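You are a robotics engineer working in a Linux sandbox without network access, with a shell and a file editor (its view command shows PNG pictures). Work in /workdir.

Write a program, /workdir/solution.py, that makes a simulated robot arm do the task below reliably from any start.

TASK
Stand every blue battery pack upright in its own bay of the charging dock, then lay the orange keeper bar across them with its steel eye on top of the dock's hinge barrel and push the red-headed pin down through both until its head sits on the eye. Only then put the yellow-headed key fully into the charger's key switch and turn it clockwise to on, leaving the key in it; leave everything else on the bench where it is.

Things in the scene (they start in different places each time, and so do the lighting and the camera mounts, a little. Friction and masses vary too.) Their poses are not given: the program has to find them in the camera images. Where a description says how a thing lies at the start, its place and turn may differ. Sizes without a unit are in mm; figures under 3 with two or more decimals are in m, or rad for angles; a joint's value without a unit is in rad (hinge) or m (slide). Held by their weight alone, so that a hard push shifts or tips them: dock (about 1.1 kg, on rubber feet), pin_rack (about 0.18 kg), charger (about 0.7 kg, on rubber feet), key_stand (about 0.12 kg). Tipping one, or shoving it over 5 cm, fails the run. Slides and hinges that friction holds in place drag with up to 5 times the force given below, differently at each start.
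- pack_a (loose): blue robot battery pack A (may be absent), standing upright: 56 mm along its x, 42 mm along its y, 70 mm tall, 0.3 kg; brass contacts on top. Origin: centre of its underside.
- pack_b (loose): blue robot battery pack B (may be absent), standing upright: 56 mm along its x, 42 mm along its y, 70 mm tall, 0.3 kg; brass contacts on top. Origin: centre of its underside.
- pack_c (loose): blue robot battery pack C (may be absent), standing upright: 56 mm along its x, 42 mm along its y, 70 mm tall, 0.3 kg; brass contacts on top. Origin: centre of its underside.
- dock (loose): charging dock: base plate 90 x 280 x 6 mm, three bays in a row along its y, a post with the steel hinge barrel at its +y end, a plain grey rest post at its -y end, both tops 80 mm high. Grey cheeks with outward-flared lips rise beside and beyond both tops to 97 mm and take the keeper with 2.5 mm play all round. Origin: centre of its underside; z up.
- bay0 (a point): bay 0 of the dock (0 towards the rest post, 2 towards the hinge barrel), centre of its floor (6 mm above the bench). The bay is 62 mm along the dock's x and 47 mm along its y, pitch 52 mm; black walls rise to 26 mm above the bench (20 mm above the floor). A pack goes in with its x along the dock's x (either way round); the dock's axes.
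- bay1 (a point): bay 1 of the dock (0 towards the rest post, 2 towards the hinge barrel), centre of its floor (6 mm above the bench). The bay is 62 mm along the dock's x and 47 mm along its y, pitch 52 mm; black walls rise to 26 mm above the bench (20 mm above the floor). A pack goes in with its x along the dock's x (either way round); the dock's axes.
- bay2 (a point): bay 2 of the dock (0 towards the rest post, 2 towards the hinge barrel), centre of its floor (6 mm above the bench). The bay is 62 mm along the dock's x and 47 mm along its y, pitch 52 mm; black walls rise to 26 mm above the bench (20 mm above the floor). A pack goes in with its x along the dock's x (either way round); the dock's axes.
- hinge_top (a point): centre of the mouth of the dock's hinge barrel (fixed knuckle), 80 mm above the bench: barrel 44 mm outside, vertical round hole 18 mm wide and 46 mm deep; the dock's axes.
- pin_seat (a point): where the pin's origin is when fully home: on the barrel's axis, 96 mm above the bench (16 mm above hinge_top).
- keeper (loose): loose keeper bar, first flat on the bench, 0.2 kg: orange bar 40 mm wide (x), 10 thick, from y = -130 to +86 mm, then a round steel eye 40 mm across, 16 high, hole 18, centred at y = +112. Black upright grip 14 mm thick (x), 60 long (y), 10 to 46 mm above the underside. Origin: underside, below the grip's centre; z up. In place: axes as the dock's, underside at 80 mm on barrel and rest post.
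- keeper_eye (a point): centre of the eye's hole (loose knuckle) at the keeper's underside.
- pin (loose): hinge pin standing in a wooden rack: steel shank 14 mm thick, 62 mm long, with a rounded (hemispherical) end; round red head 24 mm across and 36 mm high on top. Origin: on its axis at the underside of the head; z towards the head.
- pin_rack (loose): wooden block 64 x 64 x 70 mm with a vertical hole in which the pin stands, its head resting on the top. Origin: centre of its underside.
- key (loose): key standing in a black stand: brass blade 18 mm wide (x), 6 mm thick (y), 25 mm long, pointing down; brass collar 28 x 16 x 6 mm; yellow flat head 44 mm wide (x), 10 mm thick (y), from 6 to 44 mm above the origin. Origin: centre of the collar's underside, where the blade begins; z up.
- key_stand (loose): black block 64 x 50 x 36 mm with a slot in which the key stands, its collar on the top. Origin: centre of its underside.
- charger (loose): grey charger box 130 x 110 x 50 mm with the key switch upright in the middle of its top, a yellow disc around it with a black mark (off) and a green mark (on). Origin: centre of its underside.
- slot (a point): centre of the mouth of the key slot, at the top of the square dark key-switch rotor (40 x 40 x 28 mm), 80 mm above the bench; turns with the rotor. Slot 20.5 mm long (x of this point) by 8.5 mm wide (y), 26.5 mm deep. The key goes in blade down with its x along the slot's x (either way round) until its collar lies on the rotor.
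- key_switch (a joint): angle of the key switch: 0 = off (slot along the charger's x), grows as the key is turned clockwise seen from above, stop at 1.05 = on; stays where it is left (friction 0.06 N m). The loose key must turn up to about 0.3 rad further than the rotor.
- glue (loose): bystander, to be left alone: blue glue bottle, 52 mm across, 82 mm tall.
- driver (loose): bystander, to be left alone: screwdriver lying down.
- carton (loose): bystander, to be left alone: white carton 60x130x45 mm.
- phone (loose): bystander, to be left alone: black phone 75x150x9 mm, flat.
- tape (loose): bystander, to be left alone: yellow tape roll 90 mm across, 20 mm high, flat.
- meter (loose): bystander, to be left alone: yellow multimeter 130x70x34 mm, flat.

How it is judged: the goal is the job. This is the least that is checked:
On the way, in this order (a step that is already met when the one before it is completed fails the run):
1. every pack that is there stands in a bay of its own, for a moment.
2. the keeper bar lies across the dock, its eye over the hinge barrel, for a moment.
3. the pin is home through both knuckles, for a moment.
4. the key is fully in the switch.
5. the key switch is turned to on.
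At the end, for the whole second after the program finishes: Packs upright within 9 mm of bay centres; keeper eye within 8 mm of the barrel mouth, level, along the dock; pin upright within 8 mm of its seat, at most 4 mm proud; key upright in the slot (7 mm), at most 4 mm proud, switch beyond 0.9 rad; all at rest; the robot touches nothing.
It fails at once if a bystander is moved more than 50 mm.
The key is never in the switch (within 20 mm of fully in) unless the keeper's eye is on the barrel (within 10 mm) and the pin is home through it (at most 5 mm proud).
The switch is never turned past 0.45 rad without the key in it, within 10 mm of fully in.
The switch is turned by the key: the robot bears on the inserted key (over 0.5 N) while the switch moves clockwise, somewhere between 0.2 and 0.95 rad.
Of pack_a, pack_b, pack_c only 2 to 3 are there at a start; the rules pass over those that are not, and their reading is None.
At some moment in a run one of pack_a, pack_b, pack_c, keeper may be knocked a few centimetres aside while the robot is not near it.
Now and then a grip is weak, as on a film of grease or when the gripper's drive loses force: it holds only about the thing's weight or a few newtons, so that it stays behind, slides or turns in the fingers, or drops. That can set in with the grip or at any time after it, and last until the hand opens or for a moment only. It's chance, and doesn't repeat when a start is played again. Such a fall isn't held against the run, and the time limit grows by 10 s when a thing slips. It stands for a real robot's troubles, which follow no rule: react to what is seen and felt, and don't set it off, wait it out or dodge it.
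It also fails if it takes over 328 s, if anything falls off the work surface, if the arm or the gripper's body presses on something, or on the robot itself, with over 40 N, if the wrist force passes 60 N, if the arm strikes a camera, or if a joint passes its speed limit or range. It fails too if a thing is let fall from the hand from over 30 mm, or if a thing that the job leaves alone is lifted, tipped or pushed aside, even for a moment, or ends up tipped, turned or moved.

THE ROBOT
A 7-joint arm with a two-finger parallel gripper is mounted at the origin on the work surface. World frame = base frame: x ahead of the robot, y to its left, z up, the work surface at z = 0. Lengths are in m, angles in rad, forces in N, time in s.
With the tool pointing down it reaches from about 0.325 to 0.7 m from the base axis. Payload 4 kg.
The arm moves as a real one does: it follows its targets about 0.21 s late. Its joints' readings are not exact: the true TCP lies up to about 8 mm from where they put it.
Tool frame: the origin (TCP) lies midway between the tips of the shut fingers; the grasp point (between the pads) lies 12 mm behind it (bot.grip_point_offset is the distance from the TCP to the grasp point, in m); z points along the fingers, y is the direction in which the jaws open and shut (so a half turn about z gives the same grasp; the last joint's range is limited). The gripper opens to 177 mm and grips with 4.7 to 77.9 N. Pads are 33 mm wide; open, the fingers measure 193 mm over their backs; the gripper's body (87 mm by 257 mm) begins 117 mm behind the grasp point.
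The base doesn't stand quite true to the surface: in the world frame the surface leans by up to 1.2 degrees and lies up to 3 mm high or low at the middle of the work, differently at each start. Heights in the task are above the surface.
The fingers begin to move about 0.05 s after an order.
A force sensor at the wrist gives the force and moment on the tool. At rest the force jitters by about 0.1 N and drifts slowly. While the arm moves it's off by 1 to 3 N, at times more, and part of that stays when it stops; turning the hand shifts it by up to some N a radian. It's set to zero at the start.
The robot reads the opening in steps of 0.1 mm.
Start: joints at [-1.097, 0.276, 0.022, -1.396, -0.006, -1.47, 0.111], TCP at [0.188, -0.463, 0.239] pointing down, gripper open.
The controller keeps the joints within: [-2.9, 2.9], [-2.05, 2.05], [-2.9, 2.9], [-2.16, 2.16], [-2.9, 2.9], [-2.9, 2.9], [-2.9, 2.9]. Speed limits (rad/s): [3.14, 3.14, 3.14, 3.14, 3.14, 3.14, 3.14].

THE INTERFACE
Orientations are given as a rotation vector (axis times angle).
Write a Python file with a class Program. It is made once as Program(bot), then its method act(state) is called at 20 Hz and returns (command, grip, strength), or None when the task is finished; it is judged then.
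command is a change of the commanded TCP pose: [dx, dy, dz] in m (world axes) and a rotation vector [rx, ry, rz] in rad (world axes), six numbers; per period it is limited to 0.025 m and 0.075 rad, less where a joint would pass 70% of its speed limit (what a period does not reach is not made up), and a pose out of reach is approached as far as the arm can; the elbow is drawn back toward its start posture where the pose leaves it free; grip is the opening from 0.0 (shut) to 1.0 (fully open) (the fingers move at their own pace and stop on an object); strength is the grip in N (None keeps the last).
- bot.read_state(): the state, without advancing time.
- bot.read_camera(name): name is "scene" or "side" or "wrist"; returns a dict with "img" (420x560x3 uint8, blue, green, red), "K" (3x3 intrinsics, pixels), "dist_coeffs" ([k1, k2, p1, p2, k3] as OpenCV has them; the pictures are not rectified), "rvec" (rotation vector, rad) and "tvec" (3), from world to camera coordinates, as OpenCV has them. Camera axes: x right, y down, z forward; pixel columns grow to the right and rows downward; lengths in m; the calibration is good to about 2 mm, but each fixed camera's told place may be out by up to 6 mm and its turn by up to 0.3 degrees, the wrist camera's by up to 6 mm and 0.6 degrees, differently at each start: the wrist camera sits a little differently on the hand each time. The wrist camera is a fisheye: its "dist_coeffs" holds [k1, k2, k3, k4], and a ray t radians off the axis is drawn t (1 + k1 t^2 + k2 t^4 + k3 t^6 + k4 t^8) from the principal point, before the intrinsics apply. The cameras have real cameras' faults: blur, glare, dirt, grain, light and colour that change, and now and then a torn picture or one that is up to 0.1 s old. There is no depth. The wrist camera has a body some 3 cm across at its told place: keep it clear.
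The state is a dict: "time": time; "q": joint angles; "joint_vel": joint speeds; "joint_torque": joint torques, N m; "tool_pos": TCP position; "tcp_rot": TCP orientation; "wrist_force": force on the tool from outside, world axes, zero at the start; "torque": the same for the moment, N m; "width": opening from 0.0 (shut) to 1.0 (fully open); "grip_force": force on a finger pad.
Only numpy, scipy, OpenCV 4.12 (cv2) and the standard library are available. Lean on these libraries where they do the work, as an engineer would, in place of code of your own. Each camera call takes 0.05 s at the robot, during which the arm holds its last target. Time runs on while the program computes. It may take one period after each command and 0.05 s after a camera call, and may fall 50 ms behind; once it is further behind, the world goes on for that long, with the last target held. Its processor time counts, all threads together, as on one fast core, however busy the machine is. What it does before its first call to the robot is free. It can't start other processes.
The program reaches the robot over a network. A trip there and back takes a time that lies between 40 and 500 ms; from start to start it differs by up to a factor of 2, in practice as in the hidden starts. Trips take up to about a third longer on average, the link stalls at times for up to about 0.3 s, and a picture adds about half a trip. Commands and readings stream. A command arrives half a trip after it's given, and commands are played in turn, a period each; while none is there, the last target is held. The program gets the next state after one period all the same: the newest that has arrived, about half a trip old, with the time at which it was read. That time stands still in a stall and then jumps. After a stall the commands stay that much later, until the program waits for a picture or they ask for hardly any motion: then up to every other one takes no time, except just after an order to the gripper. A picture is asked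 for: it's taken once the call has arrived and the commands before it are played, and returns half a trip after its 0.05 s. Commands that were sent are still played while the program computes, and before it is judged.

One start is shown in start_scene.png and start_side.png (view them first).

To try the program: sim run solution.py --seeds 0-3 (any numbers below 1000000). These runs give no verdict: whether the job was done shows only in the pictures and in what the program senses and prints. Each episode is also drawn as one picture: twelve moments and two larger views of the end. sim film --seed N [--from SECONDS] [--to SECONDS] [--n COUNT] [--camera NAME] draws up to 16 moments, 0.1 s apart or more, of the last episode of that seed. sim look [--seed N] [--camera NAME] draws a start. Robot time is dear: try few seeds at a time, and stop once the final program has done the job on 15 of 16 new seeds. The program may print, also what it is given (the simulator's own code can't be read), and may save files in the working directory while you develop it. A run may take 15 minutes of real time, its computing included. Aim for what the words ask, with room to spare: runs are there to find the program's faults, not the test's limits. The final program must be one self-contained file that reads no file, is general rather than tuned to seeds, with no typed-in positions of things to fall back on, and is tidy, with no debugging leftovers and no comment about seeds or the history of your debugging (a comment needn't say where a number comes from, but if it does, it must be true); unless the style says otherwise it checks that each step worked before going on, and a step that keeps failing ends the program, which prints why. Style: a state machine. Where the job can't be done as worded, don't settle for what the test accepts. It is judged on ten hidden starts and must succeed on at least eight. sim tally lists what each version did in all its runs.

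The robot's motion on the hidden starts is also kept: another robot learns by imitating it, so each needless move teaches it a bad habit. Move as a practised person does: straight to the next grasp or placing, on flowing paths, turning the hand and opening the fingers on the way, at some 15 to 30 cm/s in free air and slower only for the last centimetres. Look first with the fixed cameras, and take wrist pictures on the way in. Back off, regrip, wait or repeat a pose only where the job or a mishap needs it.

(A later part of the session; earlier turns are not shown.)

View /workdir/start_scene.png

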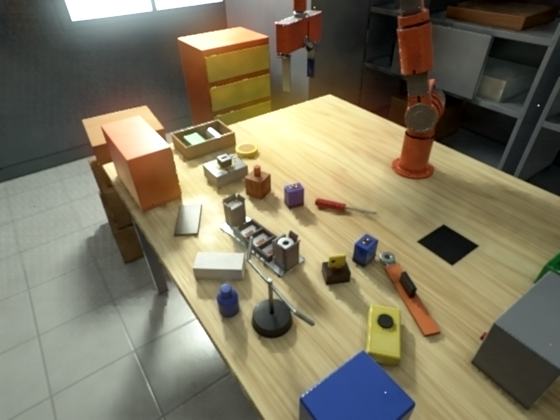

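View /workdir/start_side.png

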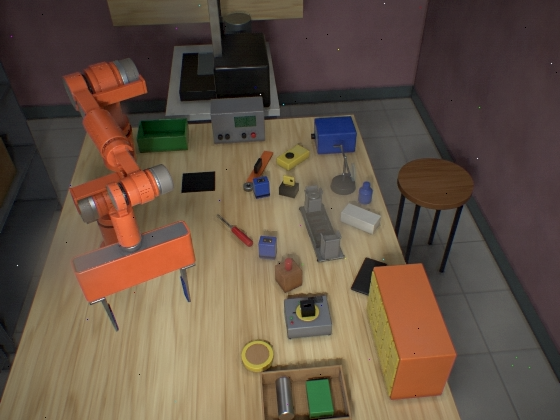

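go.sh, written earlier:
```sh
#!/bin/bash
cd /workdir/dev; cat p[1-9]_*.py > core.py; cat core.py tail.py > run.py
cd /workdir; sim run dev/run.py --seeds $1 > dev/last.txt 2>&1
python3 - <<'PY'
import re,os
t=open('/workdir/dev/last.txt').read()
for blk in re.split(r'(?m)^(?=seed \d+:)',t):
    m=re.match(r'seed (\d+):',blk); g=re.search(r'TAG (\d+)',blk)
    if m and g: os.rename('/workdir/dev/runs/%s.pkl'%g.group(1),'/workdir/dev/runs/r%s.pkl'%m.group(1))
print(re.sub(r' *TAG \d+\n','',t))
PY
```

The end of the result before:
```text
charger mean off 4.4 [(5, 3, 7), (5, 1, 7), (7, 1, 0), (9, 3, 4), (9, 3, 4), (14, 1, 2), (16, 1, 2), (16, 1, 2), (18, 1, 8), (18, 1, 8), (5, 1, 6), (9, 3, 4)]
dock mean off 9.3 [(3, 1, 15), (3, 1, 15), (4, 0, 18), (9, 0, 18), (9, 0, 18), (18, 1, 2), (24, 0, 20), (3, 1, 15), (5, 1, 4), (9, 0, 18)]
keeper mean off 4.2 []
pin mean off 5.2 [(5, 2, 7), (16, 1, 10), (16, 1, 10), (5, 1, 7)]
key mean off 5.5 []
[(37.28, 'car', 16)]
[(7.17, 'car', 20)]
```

```bash
cd /workdir/dev; python3 - <<'EOF'
from ed import sub
s=open('p5_find.py').read()
i=s.index('class Look:'); j=s.index('LOOKS = {')
s=s[:i]+'''class Look:
    """How to recognise a thing standing on the bench, with whatever stands in it."""

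    def __init__(self, kind, period, colour_marks, elongated=False, topped_by=None):
        self.kind = kind
        self.period = period            # a turn by this angle makes no difference to the colours
        self.marks = colour_marks
        self.elongated = elongated      # the colours tell the turn, give or take a half turn
        self.top = topped_by and (topped_by[0], pose((0, 0, topped_by[1] * MM)))
        top_parts = [part.moved(self.top[1]) for part in PARTS[self.top[0]]] if self.top else []
        self.shape = Shape(PARTS[kind] + top_parts, 4.0)


'''+s[j:]
s=s.replace('''"dock": Look([standing("dock")], ''','''"dock": Look("dock", ''').replace('np.array([0, 180]) * DEG)','elongated=True)')
s=s.replace('''Look([standing("charger"), standing("rotor", 80)], ''','Look("charger", ').replace('''marks("grey", -0.4, circle(58, 50, sides=8))),''','''marks("grey", -0.4, circle(58, 50, sides=8)),
                    topped_by=("rotor", 80)),''')
s=s.replace('Look([standing("keeper")], ','Look("keeper", ').replace('Look([standing("pack")], ','Look("pack", ').replace('Look([standing("glue")], ','Look("glue", ')
i=s.index('    "pin": Look('); j=s.index('    "pack": Look(')
s=s[:i]+'''    "rack": Look("rack", np.pi / 2,
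                 marks("red", 0.6, [(0, 0, 80), (0, 0, 100)])
                 + marks("brown", 0.4, circle(40, 20, sides=4) + circle(40, 50, sides=4))
                 + marks("brown", -0.4, circle(170, 50, sides=8)) + marks("red", -0.5, circle(70, 100, sides=8)),
                 topped_by=("pin", 70)),
    "stand": Look("stand", np.pi,
                  marks("yellow", 0.5, [(0, 0, 60), (0, 0, 70)]) + marks("black", 0.5, circle(36, 10, sides=6))
                  + marks("yellow", -0.5, circle(100, 60, sides=8)) + marks("black", -0.3, circle(140, 10, sides=8)),
                  topped_by=("key", 36)),
'''+s[j:]
i=s.index('CELL = 6 * MM')
s=s[:i]+'''# For a thing that has fallen: its colour, points (mm) inside its coloured part, and turns (degrees) it may lie at.
Fallen = namedtuple("Fallen", "colour points attitudes")
FALLEN = {
    "pack": Fallen("blue", rectangle(30, 24, 20) + rectangle(30, 24, 50),
                   [Z * 0, X * 30, X * 60, X * 90, Y * 30, Y * 60, Y * 90]),
    "keeper": Fallen("orange", [(0, y, 5) for y in (-120, -90, -60, 50, 78)], [X * a for a in (0, 12, -12, 26, -26)]),
    "pin": Fallen("red", circle(10, 12, sides=3) + circle(10, 24, sides=3), [X * 86, X * 55, X * 25, X * 115]),
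    "key": Fallen("yellow", rectangle(20, 2, 17) + rectangle(20, 2, 33), [X * 90, X * 60, X * 25, Y * 25, X * 115]),
}

REACH = (0.27, 0.80)
CONVINCING = 0.55


class Finder:
    """Searches pictures for things: colours propose places, edges decide between them.

    Poses are given in the bench's frame. The search covers the arm's reach, or `radius` around `centre`.
    The `sought` things hide nothing; the pixels of the `known` ones propose nothing.
    """

    CELL, BORDER = 6 * MM, 30

    def __init__(self, world, pictures, centre=None, radius=None, sought=(), known=()):
        self.world, self.pictures, self.sought = world, pictures, sought
        self.slack = 5 * MM             # how far the cameras may disagree
        base = apply(inverse(world.bench.pose), np.zeros(3))[:2]
        if centre is None:
            low, high = base + [0, -REACH[1]], base + REACH[1]
        else:
            centre = apply(inverse(world.bench.pose), centre)[:2]
            low, high = centre - radius - 0.15, centre + radius + 0.15
        self.grid = np.stack(np.meshgrid(*[np.arange(a, b, self.CELL) for a, b in zip(low, high)], indexing="ij"), -1)
        distance = np.linalg.norm(self.grid - base, axis=2)
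        self.allowed = (distance > REACH[0]) & (distance < REACH[1])
        if centre is not None:
            self.allowed &= np.linalg.norm(self.grid - centre, axis=2) < radius
        self.maps = [colour_maps(picture) for picture in pictures]
        self.clear = [world.clear_view(picture, known) for picture in pictures]
        self.layers, self.lookups = {}, {}

    def exclude(self, thing):
        """Nothing else stands where this thing does."""
        corners = apply(inverse(self.world.bench.pose) @ thing.pose, thing.shape.corners)[:, 1::-1]
        cells = np.int32(np.rint((corners - self.grid[0, 0, ::-1]) / self.CELL))
        taken = cv2.fillConvexPoly(np.zeros(self.allowed.shape, np.uint8), cv2.convexHull(cells), 1)
        self.allowed &= cv2.dilate(taken, np.ones((3, 3))) == 0

    def layer(self, colour, height, views):
        """The colour's map seen from above at a height, averaged over the cameras that have a clear view."""
        if height not in self.lookups:
            points = apply(self.world.bench.pose, np.dstack([self.grid, np.full(self.allowed.shape, height * MM)]))
            pixels = [np.float32(p.project(apply(inverse(p.camera.pose), points))) for p in self.pictures]
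            self.lookups[height] = pixels, [sample(clear, at) for clear, at in zip(self.clear, pixels)]
        if (colour, height, views) not in self.layers:
            pixels, clear = self.lookups[height]
            total = sum(sample(self.maps[v][colour], pixels[v]) * clear[v] for v in views)
            self.layers[colour, height, views] = np.pad(total / np.maximum(sum(clear[v] for v in views), 1), self.BORDER)
        return self.layers[colour, height, views]

    def proposals(self, colour_marks, yaws, count, least, views=None):
        """The best places by colour: (score, position, turn)."""
        views = views or tuple(range(len(self.pictures)))
        rows, columns = self.allowed.shape
        scores = np.zeros((len(yaws), rows, columns), np.float32)
        for score, yaw in zip(scores, yaws):
            turn = rot(Z * yaw)[:2, :2] * MM / self.CELL
            for colour, weight, x, y, z in colour_marks:
                i, j = np.rint(turn @ (x, y)).astype(int) + self.BORDER
                score += weight * self.layer(colour, z, views)[i:i + rows, j:j + columns]
        best = cv2.GaussianBlur(scores.max(0), (0, 0), 1.0)
        for _ in range(count):
            best *= self.allowed
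            i, j = np.unravel_index(best.argmax(), best.shape)
            if best[i, j] < least:
                return
            least = max(least, 0.35 * best[i, j])
            yield best[i, j], self.grid[i, j], yaws[scores[:, i, j].argmax()]
            best[np.linalg.norm(self.grid - self.grid[i, j], axis=2) < 0.045] = 0

    def align(self, shape, T, shift, turn, tolerance):
        """The best fit of the edges within a level shift and turn of the pose T: (score, pose)."""
        shifts = np.linspace(-shift, shift, 15)
        turns = np.linspace(-turn, turn, 3 if shape.size < 0.1 else 7)
        steps = np.stack(np.meshgrid(turns, shifts, shifts, indexing="ij"), -1)
        twists = steps.reshape(-1, 3) @ np.kron(np.eye(2), T[:3, :3])[[5, 0, 1]]
        cost = 0.03 * dot(steps[..., 1:], steps[..., 1:]) / shift ** 2
        in_world, views = self.world.bench.pose @ T, []
        for picture in self.pictures:
            pixel = np.linalg.norm((in_world - picture.camera.pose)[:3, 3]) / picture.K[0, 0]
            reach = (1.3 * shift + turn * shape.size) / pixel + 2
            edges = self.world.edges(picture, shape, in_world, reach, self.sought, 60 + int(shape.size * 2400))
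            if edges.count >= 15:
                views.append(edges.scores(twists, max(tolerance, shift / pixel / 12)).reshape(cost.shape) - cost)
        if not views:
            return 0.0, T
        leeway = round(self.slack / 2 / (shifts[1] - shifts[0])) if len(views) > 1 else 0
        scores = np.mean([maximum_filter(view, (1, 2 * leeway + 1, 2 * leeway + 1)) for view in views], 0)
        best = (scores + 1e-3 * np.mean(views, 0)).argmax()
        return scores.flat[best], moved(T, twists[best])

    def match(self, look, position, yaw):
        """The best fit of the edges near a proposed place: (score, pose)."""
        yaws = [yaw] if look.elongated else np.arange(0, look.period, 18 * DEG)
        rough = [self.align(look.shape, pose(np.r_[position, 0], Z * a), 24 * MM, 6 * DEG, 1.0) for a in yaws]
        rough = [T for _, T in sorted(rough, key=first, reverse=True)[:2]]
        if look.elongated:
            flipped = pose(np.r_[position, 0], Z * (yaw + np.pi))
            rough += [self.align(look.shape, flipped, 24 * MM, 6 * DEG, 1.0)[1]]
        return max((self.align(look.shape, T, 12 * MM, 3.5 * DEG, 0.7) for T in rough), key=first)

    def candidates(self, look, count, least=0.15, views=None):
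        """Yields (edge score, pose), the best by colour first."""
        yaws = np.arange(0, look.period, (7.5 if look.elongated else 45) * DEG)
        for _, position, yaw in self.proposals(look.marks, yaws, count, least, views):
            yield self.match(look, position, yaw)

    def best(self, look, count):
        """The first convincing candidate, or else the best; if need be each camera proposes on its own."""
        found = [(0.0, None)]
        singly = [(v,) for v in range(len(self.pictures))] if len(self.pictures) > 1 else []
        for views in [None] + singly:
            for candidate in self.candidates(look, count, views=views):
                found.append(candidate)
                if candidate[0] > CONVINCING:
                    return candidate
        return max(found, key=first)

    def polish(self, thing, T, doubt):
        """Fits a pose in all six degrees of freedom to all pictures: (score by edges and colour, pose)."""
        world, fallen = self.world, FALLEN[thing.kind]
        T = world.bench.pose @ T
        for scale in (1, 0.6, 0.3):
            fits = [world.fit(picture, thing, T, doubt * scale ** 2 + spread(1, 0.1)) for picture in self.pictures]
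            information = np.linalg.inv(doubt) + sum(fit.information for fit in fits if fit)
            T = moved(T, np.linalg.solve(information, sum((fit.evidence for fit in fits if fit), np.zeros(6))))
        points, tints = apply(T, np.array(fallen.points) * MM), []
        for picture, maps in zip(self.pictures, self.maps):
            camera = picture.camera.pose
            pixels = picture.project(apply(inverse(camera), points))
            seen = picture.contains(pixels) & ~world.hidden(camera[:3, 3], points, self.sought)
            tints += list(sample(maps[fallen.colour], pixels[None])[0, seen])
        T = inverse(world.bench.pose) @ T
        off_colour = max(0, 0.45 - np.mean(tints)) if tints else 0.1
        return self.align(thing.shape, T, 3 * MM, 0.5 * DEG, 0.7)[0] - 0.7 * off_colour, T

    def fallen_poses(self, thing, before):
        """Poses that the thing may have fallen into, the likeliest first, from where its colour has turned up."""
        fallen = FALLEN[thing.kind]
        maps = self.maps
        self.maps = [{fallen.colour: np.maximum(now[fallen.colour] - before.get((picture.name, fallen.colour), 0), 0)}
                     for picture, now in zip(self.pictures, maps)]
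        middle = np.mean(fallen.points, 0)
        elongated = thing.kind == "keeper"
        places = [(*place, height) for height in range(10, 131, 12) for place in self.proposals(
            marks(fallen.colour, 1, [(x, y, height) for x, y, _ in fallen.points - middle]),
            np.arange(0, 360, 7.5 if elongated else 360) * DEG, 2, 0.15)]
        self.maps, self.layers, tried, poses = maps, {}, [], []
        for _, position, yaw, height in sorted(places, key=first, reverse=True):
            centre = np.r_[position, height * MM]
            if len(tried) < 3 and all(np.linalg.norm(centre - other) > 25 * MM for other in tried):
                tried.append(centre)
                for turn in [yaw, yaw + np.pi] if elongated else np.arange(0, 360, 24) * DEG:
                    for attitude in fallen.attitudes:
                        T = pose(centre, Z * turn) @ pose(turn=attitude * DEG) @ pose(-middle * MM)
                        poses.append(self.align(thing.shape, T, (30 if elongated else 15) * MM, 8 * DEG, 1.0))
        return [T for _, T in sorted(poses, key=first, reverse=True)]
'''
s=s.replace('''def standing(kind, height=0):
    return kind, pose((0, 0, height * MM))


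''','')
open('p5_find.py','w').write(s)
sub('p1_geom.py','import maximum_filter1d','import maximum_filter','''def heading(T):''','''def first(items):
    return items[0]


def heading(T):''')
sub('p6_arm.py','maximum_filter1d','maximum_filter')

s=open('p6_arm.py').read()
s=s.replace('''    x, y = T[:2, 3]
''','''    x, y = wrist_point(T)[:2]
''').replace('''def wrist_angle(T):''','''def wrist_point(T):
    return apply(T, -Z * JOINTS[6][0][2])


def in_reach(T):
    return 0.395 < np.linalg.norm(wrist_point(T) - Z * JOINTS[1][0][2]) < 0.815


def wrist_angle(T):''').replace('''    swing = wrap(np.arctan2(goal[1, 3], goal[0, 3]) - np.arctan2(start[1, 3], start[0, 3]))
''','''    (x0, y0, _), (x1, y1, _) = wrist_point(start), wrist_point(goal)
    swing = wrap(np.arctan2(y1, x1) - np.arctan2(y0, x0))
''')
s=s.replace('''HEADROOM = 14 * MM          # kept above whatever is passed over
''','''CREEP = 0.018               # where a load may touch something
''').replace('def plan_arc(start, goal, terrain, outline):','def plan_arc(start, goal, terrain, outline, headroom):').replace('z0 + HEADROOM','z0 + headroom').replace("outline's points just clear of the terrain","outline's points over the terrain")
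s=s.replace("    floors = np.minimum(CLUTTER, 10 * MM + np.minimum(us, 1 - us) * sweep)","    floors = np.minimum(CLUTTER, 8 * MM + np.minimum(us, 1 - us) * sweep)")
i=s.index('class Arm:')
s=s[:i]+'''class Arm:
    """Turns true hand poses into commands. Its moves are generators that yield one command a period."""

    def __init__(self, world):
        self.world = world
        self.state = None
        self.sent = self.aim = kinematics(START_JOINTS)[2]  # the commanded pose, as read and as it truly is
        self.play = np.eye(4)           # what the last wrist picture showed beyond the joints' errors
        self.opening, self.strength = STROKE, 20.0
        self.held = None                # the width of what the fingers hold
        self.weak_for = 0               # periods for which the grip has felt weak
        self.was_weak = False

    def sense(self, state):
        self.state = state
        weak = self.held is not None and state["grip_force"] < 0.65 * self.strength
        self.weak_for = self.weak_for + 1 if weak else 0
        self.was_weak |= weak

    @property
    def reading(self):
        return pose(self.state["tool_pos"], self.state["tcp_rot"])

    @property
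    def error(self):
        return self.play @ self.world.arm_error(self.state["q"])

    @property
    def pose(self):
        return self.error @ self.reading

    @property
    def width(self):
        return self.state["width"] * STROKE

    @property
    def force(self):
        return np.asarray(self.state["wrist_force"])

    @property
    def dropped(self):
        return self.held is not None and self.width < self.held - 4 * MM

    def take_stock(self, picture=None):
        """With the arm at rest: brings the aim up to date with what the pictures have shown."""
        if picture:
            self.play = self.world.hand.pose @ inverse(self.world.arm_error(picture.state["q"]) @ picture.reading)
        lost = inverse(self.sent) @ self.reading
        astray = np.linalg.norm(lost[:3, 3]) > 5 * MM or np.linalg.norm(rotvec(lost[:3, :3])) > 2 * DEG
        if picture and astray and np.abs(self.state["joint_vel"]).max() < 0.02:
            self.sent = self.reading    # some commands were beyond the arm's reach or speed
        self.aim = self.error @ self.sent

    def step(self, aim=None):
        """The command that heads for the pose, or that stays."""
        command = np.zeros(6)
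        if aim is not None:
            self.aim = aim
            target = inverse(self.error) @ aim
            command = np.r_[(target - self.sent)[:3, 3], rotvec(target[:3, :3] @ self.sent[:3, :3].T)]
            command /= max(1, np.linalg.norm(command[:3]) / 0.024, np.linalg.norm(command[3:]) / 0.074)
            self.sent = pose(self.sent[:3, 3] + command[:3], rotvec(rot(command[3:]) @ self.sent[:3, :3]))
        return command, float(np.clip(self.opening / STROKE, 0, 1)), float(self.strength)

    def wait(self, periods):
        for _ in range(periods):
            yield self.step()

    def follow(self, path, alarm=None, opening=None, open_from=0):
        """Follows the poses. Brakes and returns False if the load is lost or the alarm goes off."""
        position, pace = -1.0, 1.0
        while position < len(path) - 1 and pace > 0:
            if opening is not None and position >= open_from:
                self.opening = opening
            if pace < 1 or self.dropped or (alarm and alarm()):
                pace -= 0.25
            position = np.clip(position + pace, 0, len(path) - 1)
            index, part = int(position), position % 1
            yield self.step(Line(path[index], path[index + 1]).at(part) if part else path[index])
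        return pace == 1

    def glide(self, goal, speed, room=np.inf, alarm=None):
        """Moves along the fingers to the goal; any sideways part is over within `room` of the start."""
        ahead = goal[:3, 2] * (goal[:3, 2] @ (goal - self.aim)[:3, 3])
        line = Line(self.aim, pose(-ahead) @ goal)
        across = eased(max(np.linalg.norm(line.shift) / speed, line.turn_time), 6)
        along = eased(np.linalg.norm(ahead) / speed, 8)
        head_start = max(len(across) - 1 - np.count_nonzero(along * np.linalg.norm(ahead) <= room), 0)
        length = max(head_start + len(along), len(across))
        progress = zip(delayed(across, 0, length), delayed(along, head_start, length))
        return (yield from self.follow([pose(ahead * v) @ line.at(u) for u, v in progress], alarm))

    def pushes(self, limit):
        """An alarm for when the force on the hand has changed by more than the limit."""
        rest = self.force
        return lambda: np.linalg.norm(self.force - rest) > limit

    def close(self, strength):
        """Shuts the fingers and waits until they have come to rest."""
        self.opening, self.strength, self.was_weak = 0.0, strength, False
        widths = [self.width]
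        while len(widths) < 40:
            yield self.step()
            widths.append(self.width)
            at_rest = len(widths) > 4 and widths[0] - widths[-1] > 2 * MM and widths[-3] - widths[-1] < 0.3 * MM
            if at_rest and (self.state["grip_force"] > 0.65 * strength or len(widths) > 20):
                break

    def open(self, opening):
        """Orders the fingers open and gives them the time to let go."""
        self.opening, self.held, self.strength = opening, None, max(self.strength, 20)
        yield from self.wait(5)

    def lower(self, seat, rims, limit, overtravel, top_speed=0.08):
        """Lowers the load onto its seat, creeping past the rims (heights above the seat) it might catch on.

        Stops when the load meets more than `limit` newtons. Returns the height above the seat it got to.
        """
        up = self.world.bench.pose[:3, 2]
        height = (self.aim - seat)[:3, 3] @ up
        line = Line(pose(-up * height) @ self.aim, seat)
        across = list(eased(max(np.linalg.norm(line.shift) / 0.04, 2 * line.turn_time), 5))
        # A touch is felt late, so each slow stretch goes on for some way past its rim.
        slow = [(rim - 9 * MM, rim + 1.5 * MM) for rim in (*rims, 0)]
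        rest, give, speed, settle, clock = self.force, np.zeros(3), 0.0, 8, []
        while settle and not self.dropped:
            push = self.force - rest
            if push @ up > limit:
                break
            if height > rims[0] + 3 * MM:
                rest = rest + 0.2 * push
            sideways = push - up * (push @ up)
            give += 0.03 * MM * unit(sideways) * max(np.linalg.norm(sideways) - 4, 0)
            free = min((max(height - high, 0) for low, high in slow if height > low), default=0)
            clock.append(self.state["time"])
            stalled = len(clock) > 2 and clock[-1] == clock[-3]
            if stalled or (len(across) > 1 and height < rims[0] + 4 * MM):
                speed = 0.0
            else:
                speed = min(top_speed, np.sqrt(CREEP ** 2 + 0.4 * free), speed + 0.018)
            height = max(height - speed * PERIOD, -overtravel)
            settle -= height <= -overtravel
            yield self.step(pose(up * height + give) @ line.at(across.pop(0) if len(across) > 1 else 1.0))
        reached = (self.pose - seat)[:3, 3] @ up
        if (self.force - rest) @ up > limit:
            yield self.step(pose(up * max(reached - height, 0)) @ self.aim)
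        return reached
'''
a=s.index('    def delayed('); b=s.index('    def is_clear')
s=s[:a]+s[b:]
s=s.replace('class Line:','''def delayed(progress, delay, length):
    return np.r_[np.zeros(delay), progress, np.ones(length)][:length]


class Line:''')
open('p6_arm.py','w').write(s)
EOF
cat > p7_job.py <<'EOF'


# ---------------------------------------------------------------- the job

# jaws: (axis in the thing's frame, width along it), the usual one first; centre: the height it is taken at;
# depth: how far the fingertips reach past that; headroom: kept over other things while it is carried;
# rims: heights above its seat at which it enters something; limit: the push that ends its lowering.
Handling = namedtuple("Handling", "jaws centre depth strength headroom rims limit overtravel")
HANDLING = {
    "pack": Handling([(X, 56 * MM), (Y, 42 * MM)], 42 * MM, 12 * MM, 25, 17 * MM, [20 * MM], 6, 1.5 * MM),
    "keeper": Handling([(X, 14 * MM)], 28 * MM, 13 * MM, 35, 17 * MM, [17 * MM], 6, 2 * MM),
    "pin": Handling([(X, 24 * MM)], 22 * MM, 12 * MM, 20, 26 * MM, [62 * MM, 53 * MM, 46 * MM], 10, 4 * MM),
    "key": Handling([(Y, 10 * MM), (X, 44 * MM)], 25 * MM, 14 * MM, 30, 26 * MM, [25 * MM], 7, 3 * MM),
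}
Grip = namedtuple("Grip", "pose width usual")       # the hand's pose in the thing's frame
Seat = namedtuple("Seat", "frame pose")

GENTLE_GRIP = 15            # N; while being lowered, a load slides in the fingers before it can push hard
TURNING_GRIP = 45
SPARE_OPENING = 24 * MM
STEEPEST_HAND = 53 * DEG
SWITCH_ON = 1.05
KEY_PLAY = 0.14             # the key turns this far in the slot before it takes the rotor along
ATTEMPTS = 8


class Failure(Exception):
    pass


def lean(T):
    """The angle between T's z axis and its parent's."""
    return np.arccos(np.clip(T[2, 2], -1, 1))


def grips(kind, upright):
    """The ways to take a thing: from above if it stands, else also with the hand pitched about its jaws."""
    handling = HANDLING[kind]
    for number, (axis, width) in enumerate(handling.jaws):
        down = pose(Z * handling.centre, rotvec(np.c_[np.cross(axis, -Z), axis, -Z]))
        for turn in np.arange(0, 360, 30 if kind == "pin" and upright else 180) * DEG:
            for pitch in [0] if upright else np.arange(-45, 46, 15) * DEG:
                T = pose(turn=Z * turn) @ down @ pose(turn=Y * pitch) @ pose(Z * handling.depth * np.cos(pitch) ** 2)
                yield Grip(T, width, number == 0)


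class Scene:
    """Takes the pictures and keeps track of the things."""

    def __init__(self, bot, world, arm):
        self.bot, self.world, self.arm = bot, world, arm
        self.packs, self.parts = [], {}
        self.homes = {}                 # where each loose thing stood at first
        self.colours_at_first = {}
        self.hinge_evidence = 0.0

    def photograph(self, name):
        shot = self.bot.read_camera(name)
        self.arm.sense(self.bot.read_state())
        picture = Picture(name, shot, self.arm.state)
        self.world.take_in(picture)
        return picture

    def stand_on_bench(self, thing, T, pictures):
        """Starts the estimate of a thing, and of what stands in it, afresh from the pose T."""
        self.world.reset(thing, self.world.bench, T, spread((5, 5, 0.1), (0.05, 0.05, 4)))
        for member in [thing] + [other for other in self.world.things if other.parent is thing]:
            for picture in pictures:
                self.world.measure(picture, member)

    def admit(self, look, T, finder):
        """Adds a newly found thing, with what stands in it."""
        thing = top = self.parts[look.kind] = self.world.add(look.kind, self.world.bench, T, spread(0, 0))
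        if look.top:
            kind, local = look.top
            play = spread(0.2, (0.1, 0.1, 1)) if kind == "rotor" else spread((1, 1, 0.2), (0.5, 0.5, 3))
            top = self.parts[kind] = self.world.add(kind, thing, local, play)
        self.stand_on_bench(thing, T, finder.pictures)
        self.homes[top] = Seat(top.parent, top.local)
        finder.exclude(thing)
        return thing

    def survey(self):
        """Calibrates the wrist camera on the fingers and finds everything with the fixed cameras."""
        self.world.measure(self.photograph("wrist"), self.world.hand)
        pictures = [self.photograph("side"), self.photograph("scene")]
        finder = Finder(self.world, pictures)
        for kind in ("charger", "dock", "keeper", "rack", "stand"):
            finder.slack = (20 if kind == "charger" else 12 if kind == "dock" else 7) * MM
            score, T = finder.best(LOOKS[kind], 6)
            if score < 0.35:
                raise Failure(f"the {kind} is not to be seen")
            self.admit(LOOKS[kind], T, finder)
        self.find_packs(finder, 0.2)
        if not self.packs:
            raise Failure("no pack is to be seen")
        loose = [thing for thing in self.world.things if thing.kind in FALLEN]
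        for picture, maps in zip(pictures, finder.maps):
            self.check_dock_ends(picture)
            rest = self.world.clear_view(picture, loose)
            for colour, *_ in FALLEN.values():
                self.colours_at_first[picture.name, colour] = cv2.dilate(maps[colour], np.ones((3, 3))) * rest

    def find_packs(self, finder, least_colour):
        """Admits the packs among the blue things that are not known yet."""
        for score, T in finder.candidates(LOOKS["pack"], 5, least_colour):
            bottle_score, bottle = finder.match(LOOKS["glue"], T[:2, 3], 0)
            if score > max(0.5, bottle_score + 0.07):
                self.packs.append(self.admit(LOOKS["pack"], T, finder))
            elif bottle_score > 0.5 and "glue" not in self.parts:
                self.admit(LOOKS["glue"], bottle, finder)
            if len(self.packs) == 3:
                break

    def look_for_another_pack(self, picture):
        finder = Finder(self.world, [picture], known=self.world.things)
        for thing in self.world.things:
            finder.exclude(thing)
        self.find_packs(finder, 0.5)

    def check_dock_ends(self, picture):
        """The dock's ends are told apart by the hole in the hinge barrel."""
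        dock = self.parts["dock"]
        if self.parts["keeper"].parent is self.world.bench:
            here, there = (self.world.hole_contrast(picture, dock, y) for y in (HINGE_Y, -HINGE_Y))
            self.hinge_evidence += here - there
            if self.hinge_evidence < 0:
                self.world.turn_round(dock)
                self.hinge_evidence *= -1

    def look(self, doubted=()):
        """Takes a wrist picture and updates everything near enough to judge, except the doubted things."""
        world, arm, picture = self.world, self.arm, self.photograph("wrist")
        if arm.held is None and abs(arm.width - arm.opening) < MM:
            world.measure(picture, world.hand)
        strays = []
        for thing in world.things:
            x, y, z = apply(inverse(picture.camera.pose) @ thing.pose, thing.shape.centre)
            thing.quality = None
            if thing not in doubted and np.hypot(x, y) < min(1.2 * z, 0.35):
                quality = world.measure(picture, thing)
                if quality is not None and quality < 0.5 and np.hypot(x, y) < 0.7 * z and y < 0.2 * z:
                    strays.append(thing)
        for thing in strays:
            self.relocate(thing, picture)
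        self.check_dock_ends(picture)
        arm.take_stock(picture)
        return picture

    def relocate(self, thing, picture):
        """Searches around a thing on the bench that is not where it was thought to be."""
        world, look = self.world, LOOKS.get(thing.kind)
        group = [thing] + [other for other in world.things if other.parent is thing]
        if thing.parent is not world.bench or thing.kind == "glue" or not look or (look.top and len(group) == 1):
            return
        others = [other for other in world.things if other not in group]
        finder = Finder(world, [picture], thing.pose[:3, 3], 0.1, group, others)
        score, T = finder.match(look, thing.local[:2, 3], heading(thing.local))
        if score < CONVINCING + 0.1:
            score, T = max((score, T), finder.best(look, 2), key=first)
        if score > 0.5:
            if thing.kind != "keeper":
                turn = wrap(heading(T) - heading(thing.local), look.period)
                T = pose(T[:3, 3], Z * (heading(thing.local) + turn))
            self.stand_on_bench(thing, T, [picture])

    def finder_for(self, thing, wrist_picture, radius):
        """A Finder for the thing around its believed place, with fresh pictures from the fixed cameras."""
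        pictures = [wrist_picture, self.photograph("side"), self.photograph("scene")]
        self.world.take_in(wrist_picture)
        self.world.hand.local = self.arm.error @ wrist_picture.reading
        alike = [other for other in self.packs if other is not thing]
        return Finder(self.world, pictures, thing.pose[:3, 3], radius, [thing], alike)

    def check_hold(self, thing, picture):
        """Measures how the thing sits in the fingers. Returns whether it has slipped, or None if it is not there."""
        world = self.world
        middle = pose(Z * -12 * MM)

        def doubt(local, shift, turn):
            A = adjoint(inverse(local) @ middle)
            return A @ spread(shift, turn) @ A.T

        fit = world.fit(picture, thing, thing.pose, doubt(thing.local, (0.8, 0.3, 5), (0.3, 5, 0.3)))
        steady = fit and fit.quality > 0.55 and abs(fit.twist[2]) < 7.5 * MM and np.linalg.norm(fit.twist[3:]) < 3.5 * DEG
        if not steady or self.arm.was_weak:
            self.arm.was_weak = False
            finder = self.finder_for(thing, picture, 0.05)
            on_bench = inverse(world.bench.pose) @ world.hand.pose
            starts = [pose(Z * slide * MM) @ middle @ pose(turn=Y * pitch * DEG) @ inverse(middle) @ thing.local
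                      for slide in (0, 8, 16, 24, 32) for pitch in (0, 14, -14, 28, -28, 42, -42)]
            starts.sort(key=lambda local: -finder.align(thing.shape, on_bench @ local, 5 * MM, DEG, 1.2)[0])
            score, T = max((finder.polish(thing, on_bench @ local, doubt(local, (2.5, 0.3, 4), (0.3, 6, 0.3)))
                            for local in starts[:4]), key=first)
            score_as_held, _ = finder.polish(thing, on_bench @ thing.local, spread(0.5, 0.3))
            local = inverse(on_bench) @ T
            slip = inverse(thing.local) @ local
            if score > max(score_as_held + 0.03, 0.35) and (np.linalg.norm(slip[:3, 3]) > 3 * MM or lean(slip) > 3 * DEG):
                world.reset(thing, world.hand, local, doubt(local, (1, 0.3, 1.5), (0.3, 1.5, 0.3)))
                world.measure(picture, thing)
                return True
        world.measure(picture, thing)
        return False

    def read_switch(self, picture):
        """Finds the rotor's angle, and the key's in it."""
        world, rotor, key = self.world, self.parts["rotor"], self.parts["key"]
        turns = []
        for angle in np.linspace(0, SWITCH_ON, 8):
            rotor.local = pose(rotor.local[:3, 3], -Z * angle)
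            edges = world.edges(picture, rotor.shape, rotor.pose, 6, [rotor])
            if edges.count >= 15:
                turns.append((edges.scores(np.outer(np.linspace(-0.08, 0.08, 9), np.eye(6)[5]), 0.9).max(), angle))
        angle = max(turns, default=(0, 0))[1]
        world.reset(rotor, rotor.parent, pose(rotor.local[:3, 3], -Z * angle), spread(0.2, (0.1, 0.1, 4)))
        world.measure(picture, rotor)

    @property
    def switch_angle(self):
        return -heading(self.parts["rotor"].local)

    def seats(self, thing):
        """Where the thing belongs, for each free place and each way round."""
        dock = self.parts["dock"]
        if thing.kind == "pack":
            others = [pack for pack in self.packs if pack is not thing and pack.parent is dock]
            free = [y for y in BAY_Y if all(abs(pack.local[1, 3] - y * MM) > 26 * MM for pack in others)]
            return [Seat(dock, pose((0, y * MM, 6 * MM), Z * turn)) for y in free for turn in (0, np.pi)]
        if thing.kind == "keeper":
            return [Seat(dock, pose(Z * 80 * MM))]
        if thing.kind == "pin":
            return [Seat(dock, pose((0, HINGE_Y * MM, 96 * MM), Z * turn)) for turn in np.arange(0, 360, 30) * DEG]
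        return [Seat(self.parts["rotor"], pose(turn=Z * turn)) for turn in (0, np.pi)]

    def is_placed(self, thing):
        return thing.parent in (self.parts["dock"], self.parts["rotor"])

    def put_on(self, thing, seat):
        turn = 5 if thing.kind == "key" else 1.5
        self.world.reset(thing, *seat, spread((1.2, 1.2, 0.3), (0.4, 0.4, turn)))

    def find_again(self, thing, picture, radius):
        """Looks for a lost thing with all cameras: on its seats, back home, and fallen in any way."""
        world, bench = self.world, inverse(self.world.bench.pose)
        finder = self.finder_for(thing, picture, radius)
        seats = self.seats(thing)[::1 if thing.kind == "keeper" else 12 if thing.kind == "pin" else 2]
        found = [finder.polish(thing, bench @ frame.pose @ local, spread((2, 2, 3), 2))
                 for frame, local in seats + [self.homes[thing]]]
        if max(found, key=first)[0] < CONVINCING + 0.05:
            found += [finder.polish(thing, T, spread(5, 10))
                      for T in finder.fallen_poses(thing, self.colours_at_first)[:8]]
        score, T = max(found, key=first)
        if score < 0.45:
            return False
        for seat in self.seats(thing) + [self.homes[thing]] * (thing.kind in ("pin", "key")):
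            off = inverse(bench @ seat.frame.pose @ seat.pose) @ T
            if np.linalg.norm(off[:2, 3]) < 5 * MM and abs(off[2, 3]) < 3.5 * MM and lean(off) < 8 * DEG \
                    and (thing.kind == "pin" or abs(heading(off)) < 20 * DEG):
                self.put_on(thing, seat)
                world.measure(picture, thing)
                return True
        if thing.kind in LOOKS and lean(T) < 7 * DEG and T[2, 3] < 6 * MM:
            self.stand_on_bench(thing, pose(np.r_[T[:2, 3], 0], Z * heading(T)), finder.pictures)
            return True
        if thing.kind == "pin":         # it is round: call its level side x
            T = T @ pose(turn=Z * np.arctan2(-T[2, 0], T[2, 1]))
        world.reset(thing, world.bench, T, spread(1.5, 2.5))
        return True


class Program:
    """A state machine. Each state is a generator that yields commands and returns the next state.

    survey -> choose -> approach -> grasp -> carry -> align -> insert [-> turn] -> release -> choose ... -> finish,
    with regrip and search for mishaps.
    """

    def __init__(self, bot):
        self.world = World()
        self.arm = Arm(self.world)
        self.scene = Scene(bot, self.world, self.arm)
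        self.thing = self.grip = self.seat = self.taken_from = self.taken_at = None
        self.seated = False
        self.attempts = Counter()
        self.machine = self.run()

    def act(self, state):
        self.arm.sense(state)
        return next(self.machine, None)

    def run(self):
        state = self.survey
        try:
            while state:
                if state != self.choose:
                    self.attempts[state, self.thing] += 1
                if self.attempts[state, self.thing] > ATTEMPTS:
                    raise Failure(f"the step '{state.__name__}' keeps failing for the {self.thing.kind}")
                state = yield from state()
        except Failure as failure:
            print("Giving up:", failure)

    def note(self, text):
        print(f"{self.arm.state['time']:5.1f} s: {text}")

    # ---- planning

    @property
    def handling(self):
        return HANDLING[self.thing.kind]

    def raised(self, T, height):
        return pose(self.world.bench.pose[:3, 2] * height) @ T

    def hand_lean(self, T):
        return np.pi - lean(inverse(self.world.bench.pose) @ T)

    def places_for(self, grip):
        """Where the thing can go in this grip: its seats or, for a pack held askew, a spot to stand it on first."""
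        seats = self.scene.seats(self.thing)
        if self.thing.kind != "pack":
            return seats
        if grip.usual and lean(grip.pose) > np.pi - 20 * DEG:
            return seats[2:4] if len(seats) == 6 else seats     # the middle bay is the roomiest to start with
        return [Seat(self.world.bench, pose(self.scene.homes[pack].pose[:3, 3], Z * turn))
                for pack in self.scene.packs for turn in np.arange(0, 360, 30) * DEG]

    def plan(self):
        """Chooses the grip and the seat that need the least moving, with room for the hand at both."""
        thing, bench = self.thing, self.world.bench
        terrain = Terrain(self.world, [thing], 4 * MM)
        plans = []
        for grip in grips(thing.kind, lean(inverse(bench.pose) @ thing.pose) < 8 * DEG):
            hand = underside(grip.width + SPARE_OPENING - 8 * MM)
            at = thing.pose @ grip.pose
            lift = max(2 * MM - terrain.gap(apply(at, hand)), 0)
            if self.hand_lean(at) > STEEPEST_HAND or lift > 17 * MM:
                continue
            at = self.raised(at, lift)
            grip = grip._replace(pose=inverse(thing.pose) @ at)
            for seat in self.places_for(grip):
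                place = seat.frame.pose @ seat.pose
                to = place @ grip.pose
                leans = np.array([self.hand_lean(at), self.hand_lean(to)])
                angles = [wrist_angle(at), wrist_angle(to), wrist_angle(to) + 1.3 * (thing.kind == "key")]
                strain = max(np.abs(angles).max() + 0.5 * leans.max() - WRIST_RANGE, 0)
                cost = 100 * strain + 200 * lift + leans @ (4, 6) + 0.1 * abs(angles[1]) + 10 * (not grip.usual)
                cost += 50 * (not in_reach(at) or not in_reach(self.raised(to, self.handling.rims[0] + 16 * MM)))
                if seat.frame is bench or leans[1] > 10 * DEG:
                    cost += 10 + 100 * (terrain.gap(apply(to, hand)) < 0)
                if seat.frame is bench:
                    cost += 100 * (terrain.gap(apply(place, thing.shape.points)) < -4 * MM)
                for a, b in ((self.arm.aim, at), (at, to)):
                    turning = abs(hand_turn(a, b)) / TURN_RATE
                    cost += max(np.linalg.norm((a - b)[:2, 3]) / SPEED, turning) + 0.3 * turning
                plans.append((cost, grip, seat))
        if not plans:
            raise Failure(f"the {thing.kind} lies so that the hand cannot take it")
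        _, self.grip, self.seat = min(plans, key=first)

    def destination(self):
        """The hand pose that puts the held thing on its seat."""
        return self.seat.frame.pose @ self.seat.pose @ inverse(self.thing.local)

    def above_seat(self):
        return self.raised(self.destination(), self.handling.rims[0] + 16 * MM)

    def reach_in(self):
        """How far the thing's coloured part reaches in between the fingers."""
        return -apply(inverse(self.grip.pose), self.thing.shape.corners)[:, 2].min()

    def move_empty(self, goal, opening):
        """Moves on an arc to the goal, setting the fingers once they are clear of everything."""
        arm, terrain = self.arm, Terrain(self.world)
        hand = np.vstack([underside(width) for width in np.linspace(arm.width, opening, 3)])
        path = plan_arc(arm.aim, goal, terrain, hand, 14 * MM)
        clear = next((i for i, T in enumerate(path) if terrain.gap(apply(T, hand)) > 5 * MM), len(path))
        yield from arm.follow(path, None, opening, min(clear + 3, len(path) - 3))
        yield from arm.wait(4)

    # ---- states

    def survey(self):
        self.scene.survey()
        self.arm.take_stock()
        yield self.arm.step()
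        return self.choose

    def choose(self):
        """Picks the first thing, in the job's order, that is not in its place."""
        scene = self.scene
        packs = sorted(scene.packs, key=lambda pack: np.linalg.norm((pack.pose - self.arm.aim)[:2, 3]))
        things = packs + [scene.parts[kind] for kind in ("keeper", "pin", "key")]
        self.thing = next((thing for thing in things if not scene.is_placed(thing)), things[-1])
        yield from ()
        return self.finish if scene.is_placed(self.thing) and scene.switch_angle > SWITCH_ON - 0.08 else self.approach

    def approach(self):
        """Goes to just short of the thing and makes sure of where it is."""
        scene, thing = self.scene, self.thing
        self.plan()
        planned = thing.pose @ self.grip.pose
        yield from self.move_empty(planned @ pose(-Z * (self.reach_in() + 20 * MM)), self.grip.width + SPARE_OPENING)
        picture = scene.look()
        holder_seen = thing.parent is not self.world.bench and (thing.parent.quality or 0) > 0.6
        if (thing.quality or 0) < (0.4 if holder_seen else 0.55):
            self.note(f"the {thing.kind} is not where it was")
            return self.search
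        if thing.kind == "pack" and len(scene.packs) < 3:
            scene.look_for_another_pack(picture)
        off = inverse(planned) @ thing.pose @ self.grip.pose
        if np.linalg.norm(off[:2, 3]) > 8 * MM or abs(heading(off)) > 8 * DEG or self.hand_lean(planned) > 8 * DEG:
            self.plan()
            off = inverse(planned) @ thing.pose @ self.grip.pose
        return self.approach if np.linalg.norm(off[:2, 3]) > 45 * MM or abs(heading(off)) > 35 * DEG else self.grasp

    def grasp(self):
        """Takes the thing and checks that the fingers stop at its width and grip firmly."""
        arm, thing, grip = self.arm, self.thing, self.grip
        goal = thing.pose @ grip.pose
        arm.opening = grip.width + SPARE_OPENING
        off = inverse(goal) @ arm.aim
        room = 12 * MM if abs(off[1, 3]) > 4 * MM or abs(heading(off)) > 5 * DEG else 30 * MM
        speed = 0.14 if self.hand_lean(goal) < 8 * DEG else 0.04
        if not (yield from arm.glide(goal, speed, room, arm.pushes(12))):
            self.note(f"the fingers struck something on the way to the {thing.kind}")
            yield from arm.glide(goal @ pose(-Z * (self.reach_in() + 20 * MM)), 0.1)
            return self.search
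        yield from arm.wait(2)
        yield from arm.close(self.handling.strength)
        if abs(arm.width - grip.width) > 3 * MM or arm.state["grip_force"] < 0.65 * arm.strength:
            self.note(f"the grip on the {thing.kind} is not sound")
            yield from arm.open(max(arm.width, grip.width) + SPARE_OPENING)
            return self.approach
        arm.held = arm.width
        if self.scene.is_placed(thing):
            return self.turn
        # The jaws centre the thing and square it up; along the pads it stays where it stood.
        local = inverse(grip.pose)
        local[[0, 2], 3] += (inverse(arm.pose) @ goal)[[0, 2], 3]
        self.taken_from, self.taken_at = Seat(thing.parent, thing.local), arm.aim
        self.world.reset(thing, self.world.hand, local, turned(spread((0.7, 0.3, 0.7), (0.3, 0.7, 0.3)), local))
        return self.carry

    def carry(self):
        """Brings the thing to just above its seat, minding the grip."""
        arm, thing = self.arm, self.thing
        outline = np.vstack([underside(arm.width), apply(thing.local, thing.shape.points[:200])])
        path = plan_arc(arm.aim, self.above_seat(), Terrain(self.world, [thing]), outline, self.handling.headroom)
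        struck = arm.pushes(22)

        def near_pickup(T, distance):
            return np.linalg.norm((T - self.taken_at)[:2, 3]) < distance

        if (yield from arm.follow(path, lambda: struck() or (arm.weak_for > 2 and near_pickup(arm.aim, 4 * MM)))):
            return self.align
        if not arm.dropped:
            return self.regrip if near_pickup(arm.aim, 25 * MM) else self.align
        self.note(f"the {thing.kind} slipped out of the fingers")
        if near_pickup(arm.pose, 15 * MM):
            self.let_go_at(self.taken_from)
            return self.approach
        return self.search

    def let_go_at(self, seat):
        self.arm.held = None
        self.world.reset(self.thing, *seat, turned(spread((3, 3, 0.5), (0.5, 0.5, 4)), seat.pose))

    def regrip(self):
        """The grip failed at the lift: sets the thing down again to take it afresh."""
        arm = self.arm
        self.note(f"the grip on the {self.thing.kind} gave way; setting it down")
        arm.strength = GENTLE_GRIP
        yield from arm.lower(self.taken_at, [5 * MM], 6, 0, 0.04)
        yield from arm.open(self.grip.width + SPARE_OPENING)
        self.let_go_at(self.taken_from)
        return self.approach

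    def align(self):
        """Sees the seat from close by, and how the thing sits in the fingers."""
        arm, scene, thing = self.arm, self.scene, self.thing
        yield from arm.wait(4)
        picture = scene.look([thing])
        witnesses = [self.seat.frame, self.seat.frame.parent]
        if self.seat.frame is not self.world.bench and max(frame.quality or 0 for frame in witnesses) < 0.5:
            picture = scene.look([thing])
        if arm.dropped:
            self.note(f"the {thing.kind} slipped out of the fingers")
            return self.search
        keeper = scene.parts["keeper"]
        if thing.kind == "pin" and self.seat.frame is keeper.parent and keeper.quality is not None and keeper.quality < 0.3:
            self.note("the keeper has left its place; taking the pin back")
            self.world.reset(keeper, self.world.bench, inverse(self.world.bench.pose) @ keeper.pose, spread(5, 4))
            self.seat = scene.homes[thing]._replace(pose=scene.homes[thing].pose @ pose(
                turn=Z * heading(inverse(scene.homes[thing].frame.pose) @ thing.pose)))
            return self.carry
        if scene.check_hold(thing, picture):
            self.note(f"the {thing.kind} has shifted in the fingers")
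            held = self.grip._replace(pose=inverse(thing.local))
            self.seat = min(self.places_for(held), key=lambda seat: np.abs(seat.frame.pose @ seat.pose - thing.pose).sum())
        off = inverse(arm.aim) @ self.above_seat()
        if np.linalg.norm(off[:3, 3]) > 12 * MM or np.linalg.norm(rotvec(off[:3, :3])) > 8 * DEG:
            return self.carry
        return self.insert

    def insert(self):
        """Lowers the thing into place, backing off if it catches on a rim."""
        arm, thing, handling = self.arm, self.thing, self.handling
        retry = self.attempts[self.insert, thing] - 1
        nudge = rot(Z * 2.4 * retry) @ X * 1.2 * MM * np.sqrt(max(retry - 1, 0))
        on_bench = self.seat.frame is self.world.bench
        arm.strength = GENTLE_GRIP
        height = yield from arm.lower(pose(nudge) @ self.destination(), [6 * MM] if on_bench else handling.rims,
                                      handling.limit, handling.overtravel)
        self.debug("reached", height / MM)
        if arm.dropped:
            self.note(f"the {thing.kind} slipped out of the fingers")
            return self.search
        if height > handling.rims[-1] - 6 * MM and not on_bench:
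            self.note(f"the {thing.kind} caught {height / MM:.0f} mm above its seat")
            yield from arm.follow([self.raised(arm.aim, 14 * MM * u) for u in eased(0.2)])
            arm.strength, arm.was_weak = handling.strength, True
            return self.align
        self.seated = height < 4 * MM
        self.scene.put_on(thing, self.seat)
        can_turn = thing.kind == "key" and self.seated and self.grip.usual and self.hand_lean(arm.aim) < 8 * DEG
        return self.turn if can_turn else self.release

    def turn(self):
        """Turns the key clockwise about the rotor's axis until the switch is at its stop."""
        arm, rotor = self.arm, self.scene.parts["rotor"]
        axis, start = rotor.pose, arm.aim
        angle = SWITCH_ON + KEY_PLAY + 0.04 - wrap(heading(rotor.parent.pose) - hand_yaw(start) - 0.6, np.pi) - 0.6
        arm.strength = TURNING_GRIP
        yield from arm.follow([axis @ pose(turn=-Z * angle * u) @ inverse(axis) @ start for u in eased(angle / 0.9, 12)])
        yield from arm.wait(6)
        self.seated = True
        self.scene.put_on(self.thing, Seat(rotor, pose(turn=-Z * KEY_PLAY)))
        return self.release

    def release(self):
        """Lets go and checks that the thing is on its seat."""
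        arm, scene, thing = self.arm, self.scene, self.thing
        yield from arm.open(max(arm.width, self.grip.width) + 16 * MM)
        if thing.kind == "key":
            picture = scene.look([thing, scene.parts["rotor"]])
            scene.read_switch(picture)
        else:
            picture = scene.look([thing])
        if (self.world.measure(picture, thing) or 0) < 0.5 or not self.seated:
            return self.search
        self.note(f"the {thing.kind} is " + ("in place" if scene.is_placed(thing) else "set down"))
        return self.choose

    def search(self):
        """Finds out where the thing has got to, from another side if it does not show."""
        arm, scene, thing, bench = self.arm, self.scene, self.thing, self.world.bench
        if thing.parent is self.world.hand:
            below = inverse(bench.pose) @ arm.pose @ thing.local
            self.let_go_at(Seat(bench, pose(np.r_[below[:2, 3], 0], Z * heading(below))))
            arm.opening = self.grip.width + SPARE_OPENING
            yield from arm.wait(12)
        for number, side in enumerate((None, 0.0, 1.0, -1.0)):
            if side is not None:
                bearing = np.arctan2(thing.pose[1, 3], thing.pose[0, 3])
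                distance = np.clip(np.linalg.norm(thing.pose[:2, 3]) - 0.12, 0.34, 0.55)
                spot = rot(Z * (bearing + 0.25 * side)) @ (distance, 0, 0.2)
                yield from self.move_empty(pose(spot, Z * (bearing - 0.8 * side)) @ pose(turn=X * np.pi), 0.12)
            if scene.find_again(thing, scene.look([thing]), 0.15 + 0.08 * number):
                self.note(f"the {thing.kind} is " + ("in place" if scene.is_placed(thing) else "found again"))
                return self.choose
        if thing.kind == "pack" and len(scene.packs) == 3 and not self.attempts[self.grasp, thing]:
            self.note("what looked like a third pack is none")
            scene.packs.remove(thing)
            self.world.things.remove(thing)
            return self.choose
        raise Failure(f"the {thing.kind} is nowhere to be seen")

    def finish(self):
        """Draws the hand clear of the key."""
        yield from self.arm.glide(self.raised(self.arm.aim, 60 * MM), CLIMB)
        yield from self.arm.wait(6)
        self.note(f"done; the switch is at {self.scene.switch_angle:.2f} rad")

    def debug(self, *a): pass
EOF
cat > tail.py <<'EOF'

import pickle as _pk, time as _tm, traceback as _tb
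np.set_printoptions(precision=2, suppress=True, linewidth=200)
_Base,_Scene,_Finder=Program,Scene,Finder
_G={}
class Finder(_Finder):
    def polish(s,thing,T,doubt):
        r=super().polish(thing,T,doubt); _G['p'].out('   polish %.2f'%r[0],(s.world.bench.pose@r[1])[:3,3]*1000,'lean %.0f'%(lean(r[1])/DEG)); return r
class Scene(_Scene):
    def photograph(s,name):
        p=super().photograph(name); g=_G['p']
        g.pics.append(dict(name=name,img=p.image,K=p.K,dist=p.distortion,told=p.told,state=p.state,where=g.where)); g.fresh.append((len(g.pics)-1,p))
        return p
    def look(s,*a,**k):
        p=super().look(*a,**k); g=_G['p']
        g.out('look#%d'%(len(g.pics)-1),' '.join('%s:%.2f'%(t.kind,t.quality) for t in [s.world.hand]+s.world.things if t.quality is not None))
        return p
    def relocate(s,t,p):
        a=t.pose; q=t.quality; super().relocate(t,p); _G['p'].out('RELOC',t.kind,'%.2f'%q,t.quality,(t.pose-a)[:2,3]/MM)
    def check_hold(s,t,p):
        a=t.local; r=super().check_hold(t,p); d=inverse(a)@t.local; _G['p'].out('hold',r,t.quality,d[:3,3]/MM,rotvec(d[:3,:3])/DEG,'shift',(_G['p'].above_seat()-s.arm.aim)[:3,3]/MM); return r
class Program(_Base):
    def __init__(s,bot):
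        s.log=[]; s.pics=[]; s.lines=[]; s.where=''; s.fresh=[]; _G['p']=s
        super().__init__(bot)
    def out(s,*a): s.lines.append('%6.1f '%s.arm.state['time']+' '.join(map(str,a)))
    def note(s,t): s.out('NOTE',t); super().note(t)
    def debug(s,k,v): s.out(k,round(v,1))
    def inject(s,c): return c
    def act(s,st):
        try: c=super().act(st)
        except Exception: print(_tb.format_exc()); c=None
        for i,p in s.fresh: s.pics[i]['after']=dict(cam=p.camera.pose,hand=s.world.hand.pose,bench=s.world.bench.pose,things=[(t.kind,t.pose,t.quality) for t in s.world.things])
        s.fresh=[]
        g=s.machine.gi_yieldfrom; n=g.gi_code.co_name if g else ''
        if n!=s.where: s.where=n; s.since=0; s.out('>>',n,s.thing.kind if s.thing else '','w=%.1f'%(s.arm.width/MM))
        s.since+=1
        if c is not None: c=s.inject(c)
        s.log.append(dict(st,where=n,cmd=c,sent=s.arm.sent,aim=s.arm.aim,kind=s.thing.kind if s.thing else ''))
        if c is None or st['time']>300:
            c=None; tag=str(_tm.time_ns()); print('TAG',tag)
            _pk.dump(dict(log=s.log,pics=s.pics,lines=s.lines),open('/workdir/dev/runs/%s.pkl'%tag,'wb'))
        return c
EOF
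sed -i 's/cat core.py tail.py > run.py/cat core.py tail.py $2 > run.py/' go.sh
cat > surv.py <<'EOF'
from sets import *
import time
from multiprocessing import Pool
GT=pickle.load(open('gt.pkl','rb'))
def job(a):
    sd,r=a
    class Bot:
        def read_camera(s,n): return [c for m,c,_ in r if m==n][0]
        def read_state(s): return r[0][2]
    pr=Program(Bot()); t0=time.process_time(); pr.act(r[0][2]); t1=time.process_time(); pr.act(r[0][2]); t2=time.process_time(); sc=pr.scene; bad=[]
    if sd in GT:
        g=GT[sd]
        for k,gk,per in (('charger','charger',np.pi),('dock','dock',2*np.pi),('keeper','keeper',2*np.pi),('rack','pin',np.pi/2),('stand','key',np.pi)):
            T=sc.parts[k].local; d=np.linalg.norm((T-g[gk][0])[:2,3])/MM; a=wrap(heading(T)-(heading(g[gk][0]) if k!='dock' else 0),per)/DEG
            if d>12 or abs(a)>12: bad.append('%s %.0f %.0f'%(k,d,a))
        if len(sc.packs)!=len(g['pack']): bad.append('packs %d'%len(sc.packs))
        for p in sc.packs:
            d,a=min((np.linalg.norm((p.local-T)[:2,3])/MM,wrap(heading(p.local)-heading(T),np.pi)/DEG) for T in g['pack'])
            if d>12 or abs(a)>12: bad.append('pack %.0f %.0f'%(d,a))
    return sd,t1-t0,t2-t1,bad,sc.hinge_evidence,pr.world.hand.quality,min(t.quality or 1 for t in pr.world.things)
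R=Pool(4).map(job,list(starts()))
print('n',len(R),'time',np.mean([r[1] for r in R]),max(r[1] for r in R),max(r[2] for r in R),'hinge',min(r[4] for r in R),'hand',sorted(round(r[5],2) for r in R)[:5])
print([(r[0],r[3]) for r in R if r[3]],[(r[0],round(r[6],2)) for r in R if r[6]<.5])
EOF
export OPENBLAS_NUM_THREADS=1; python3 surv.py
```

```text
n 57 time 2.7351655406315785 3.654990014 0.14513391700000255 hinge 0.723198 hand [np.float64(0.5), np.float64(0.5), np.float64(0.51), np.float64(0.57), np.float64(0.58)]
[(14, ['packs 3'])] []
```

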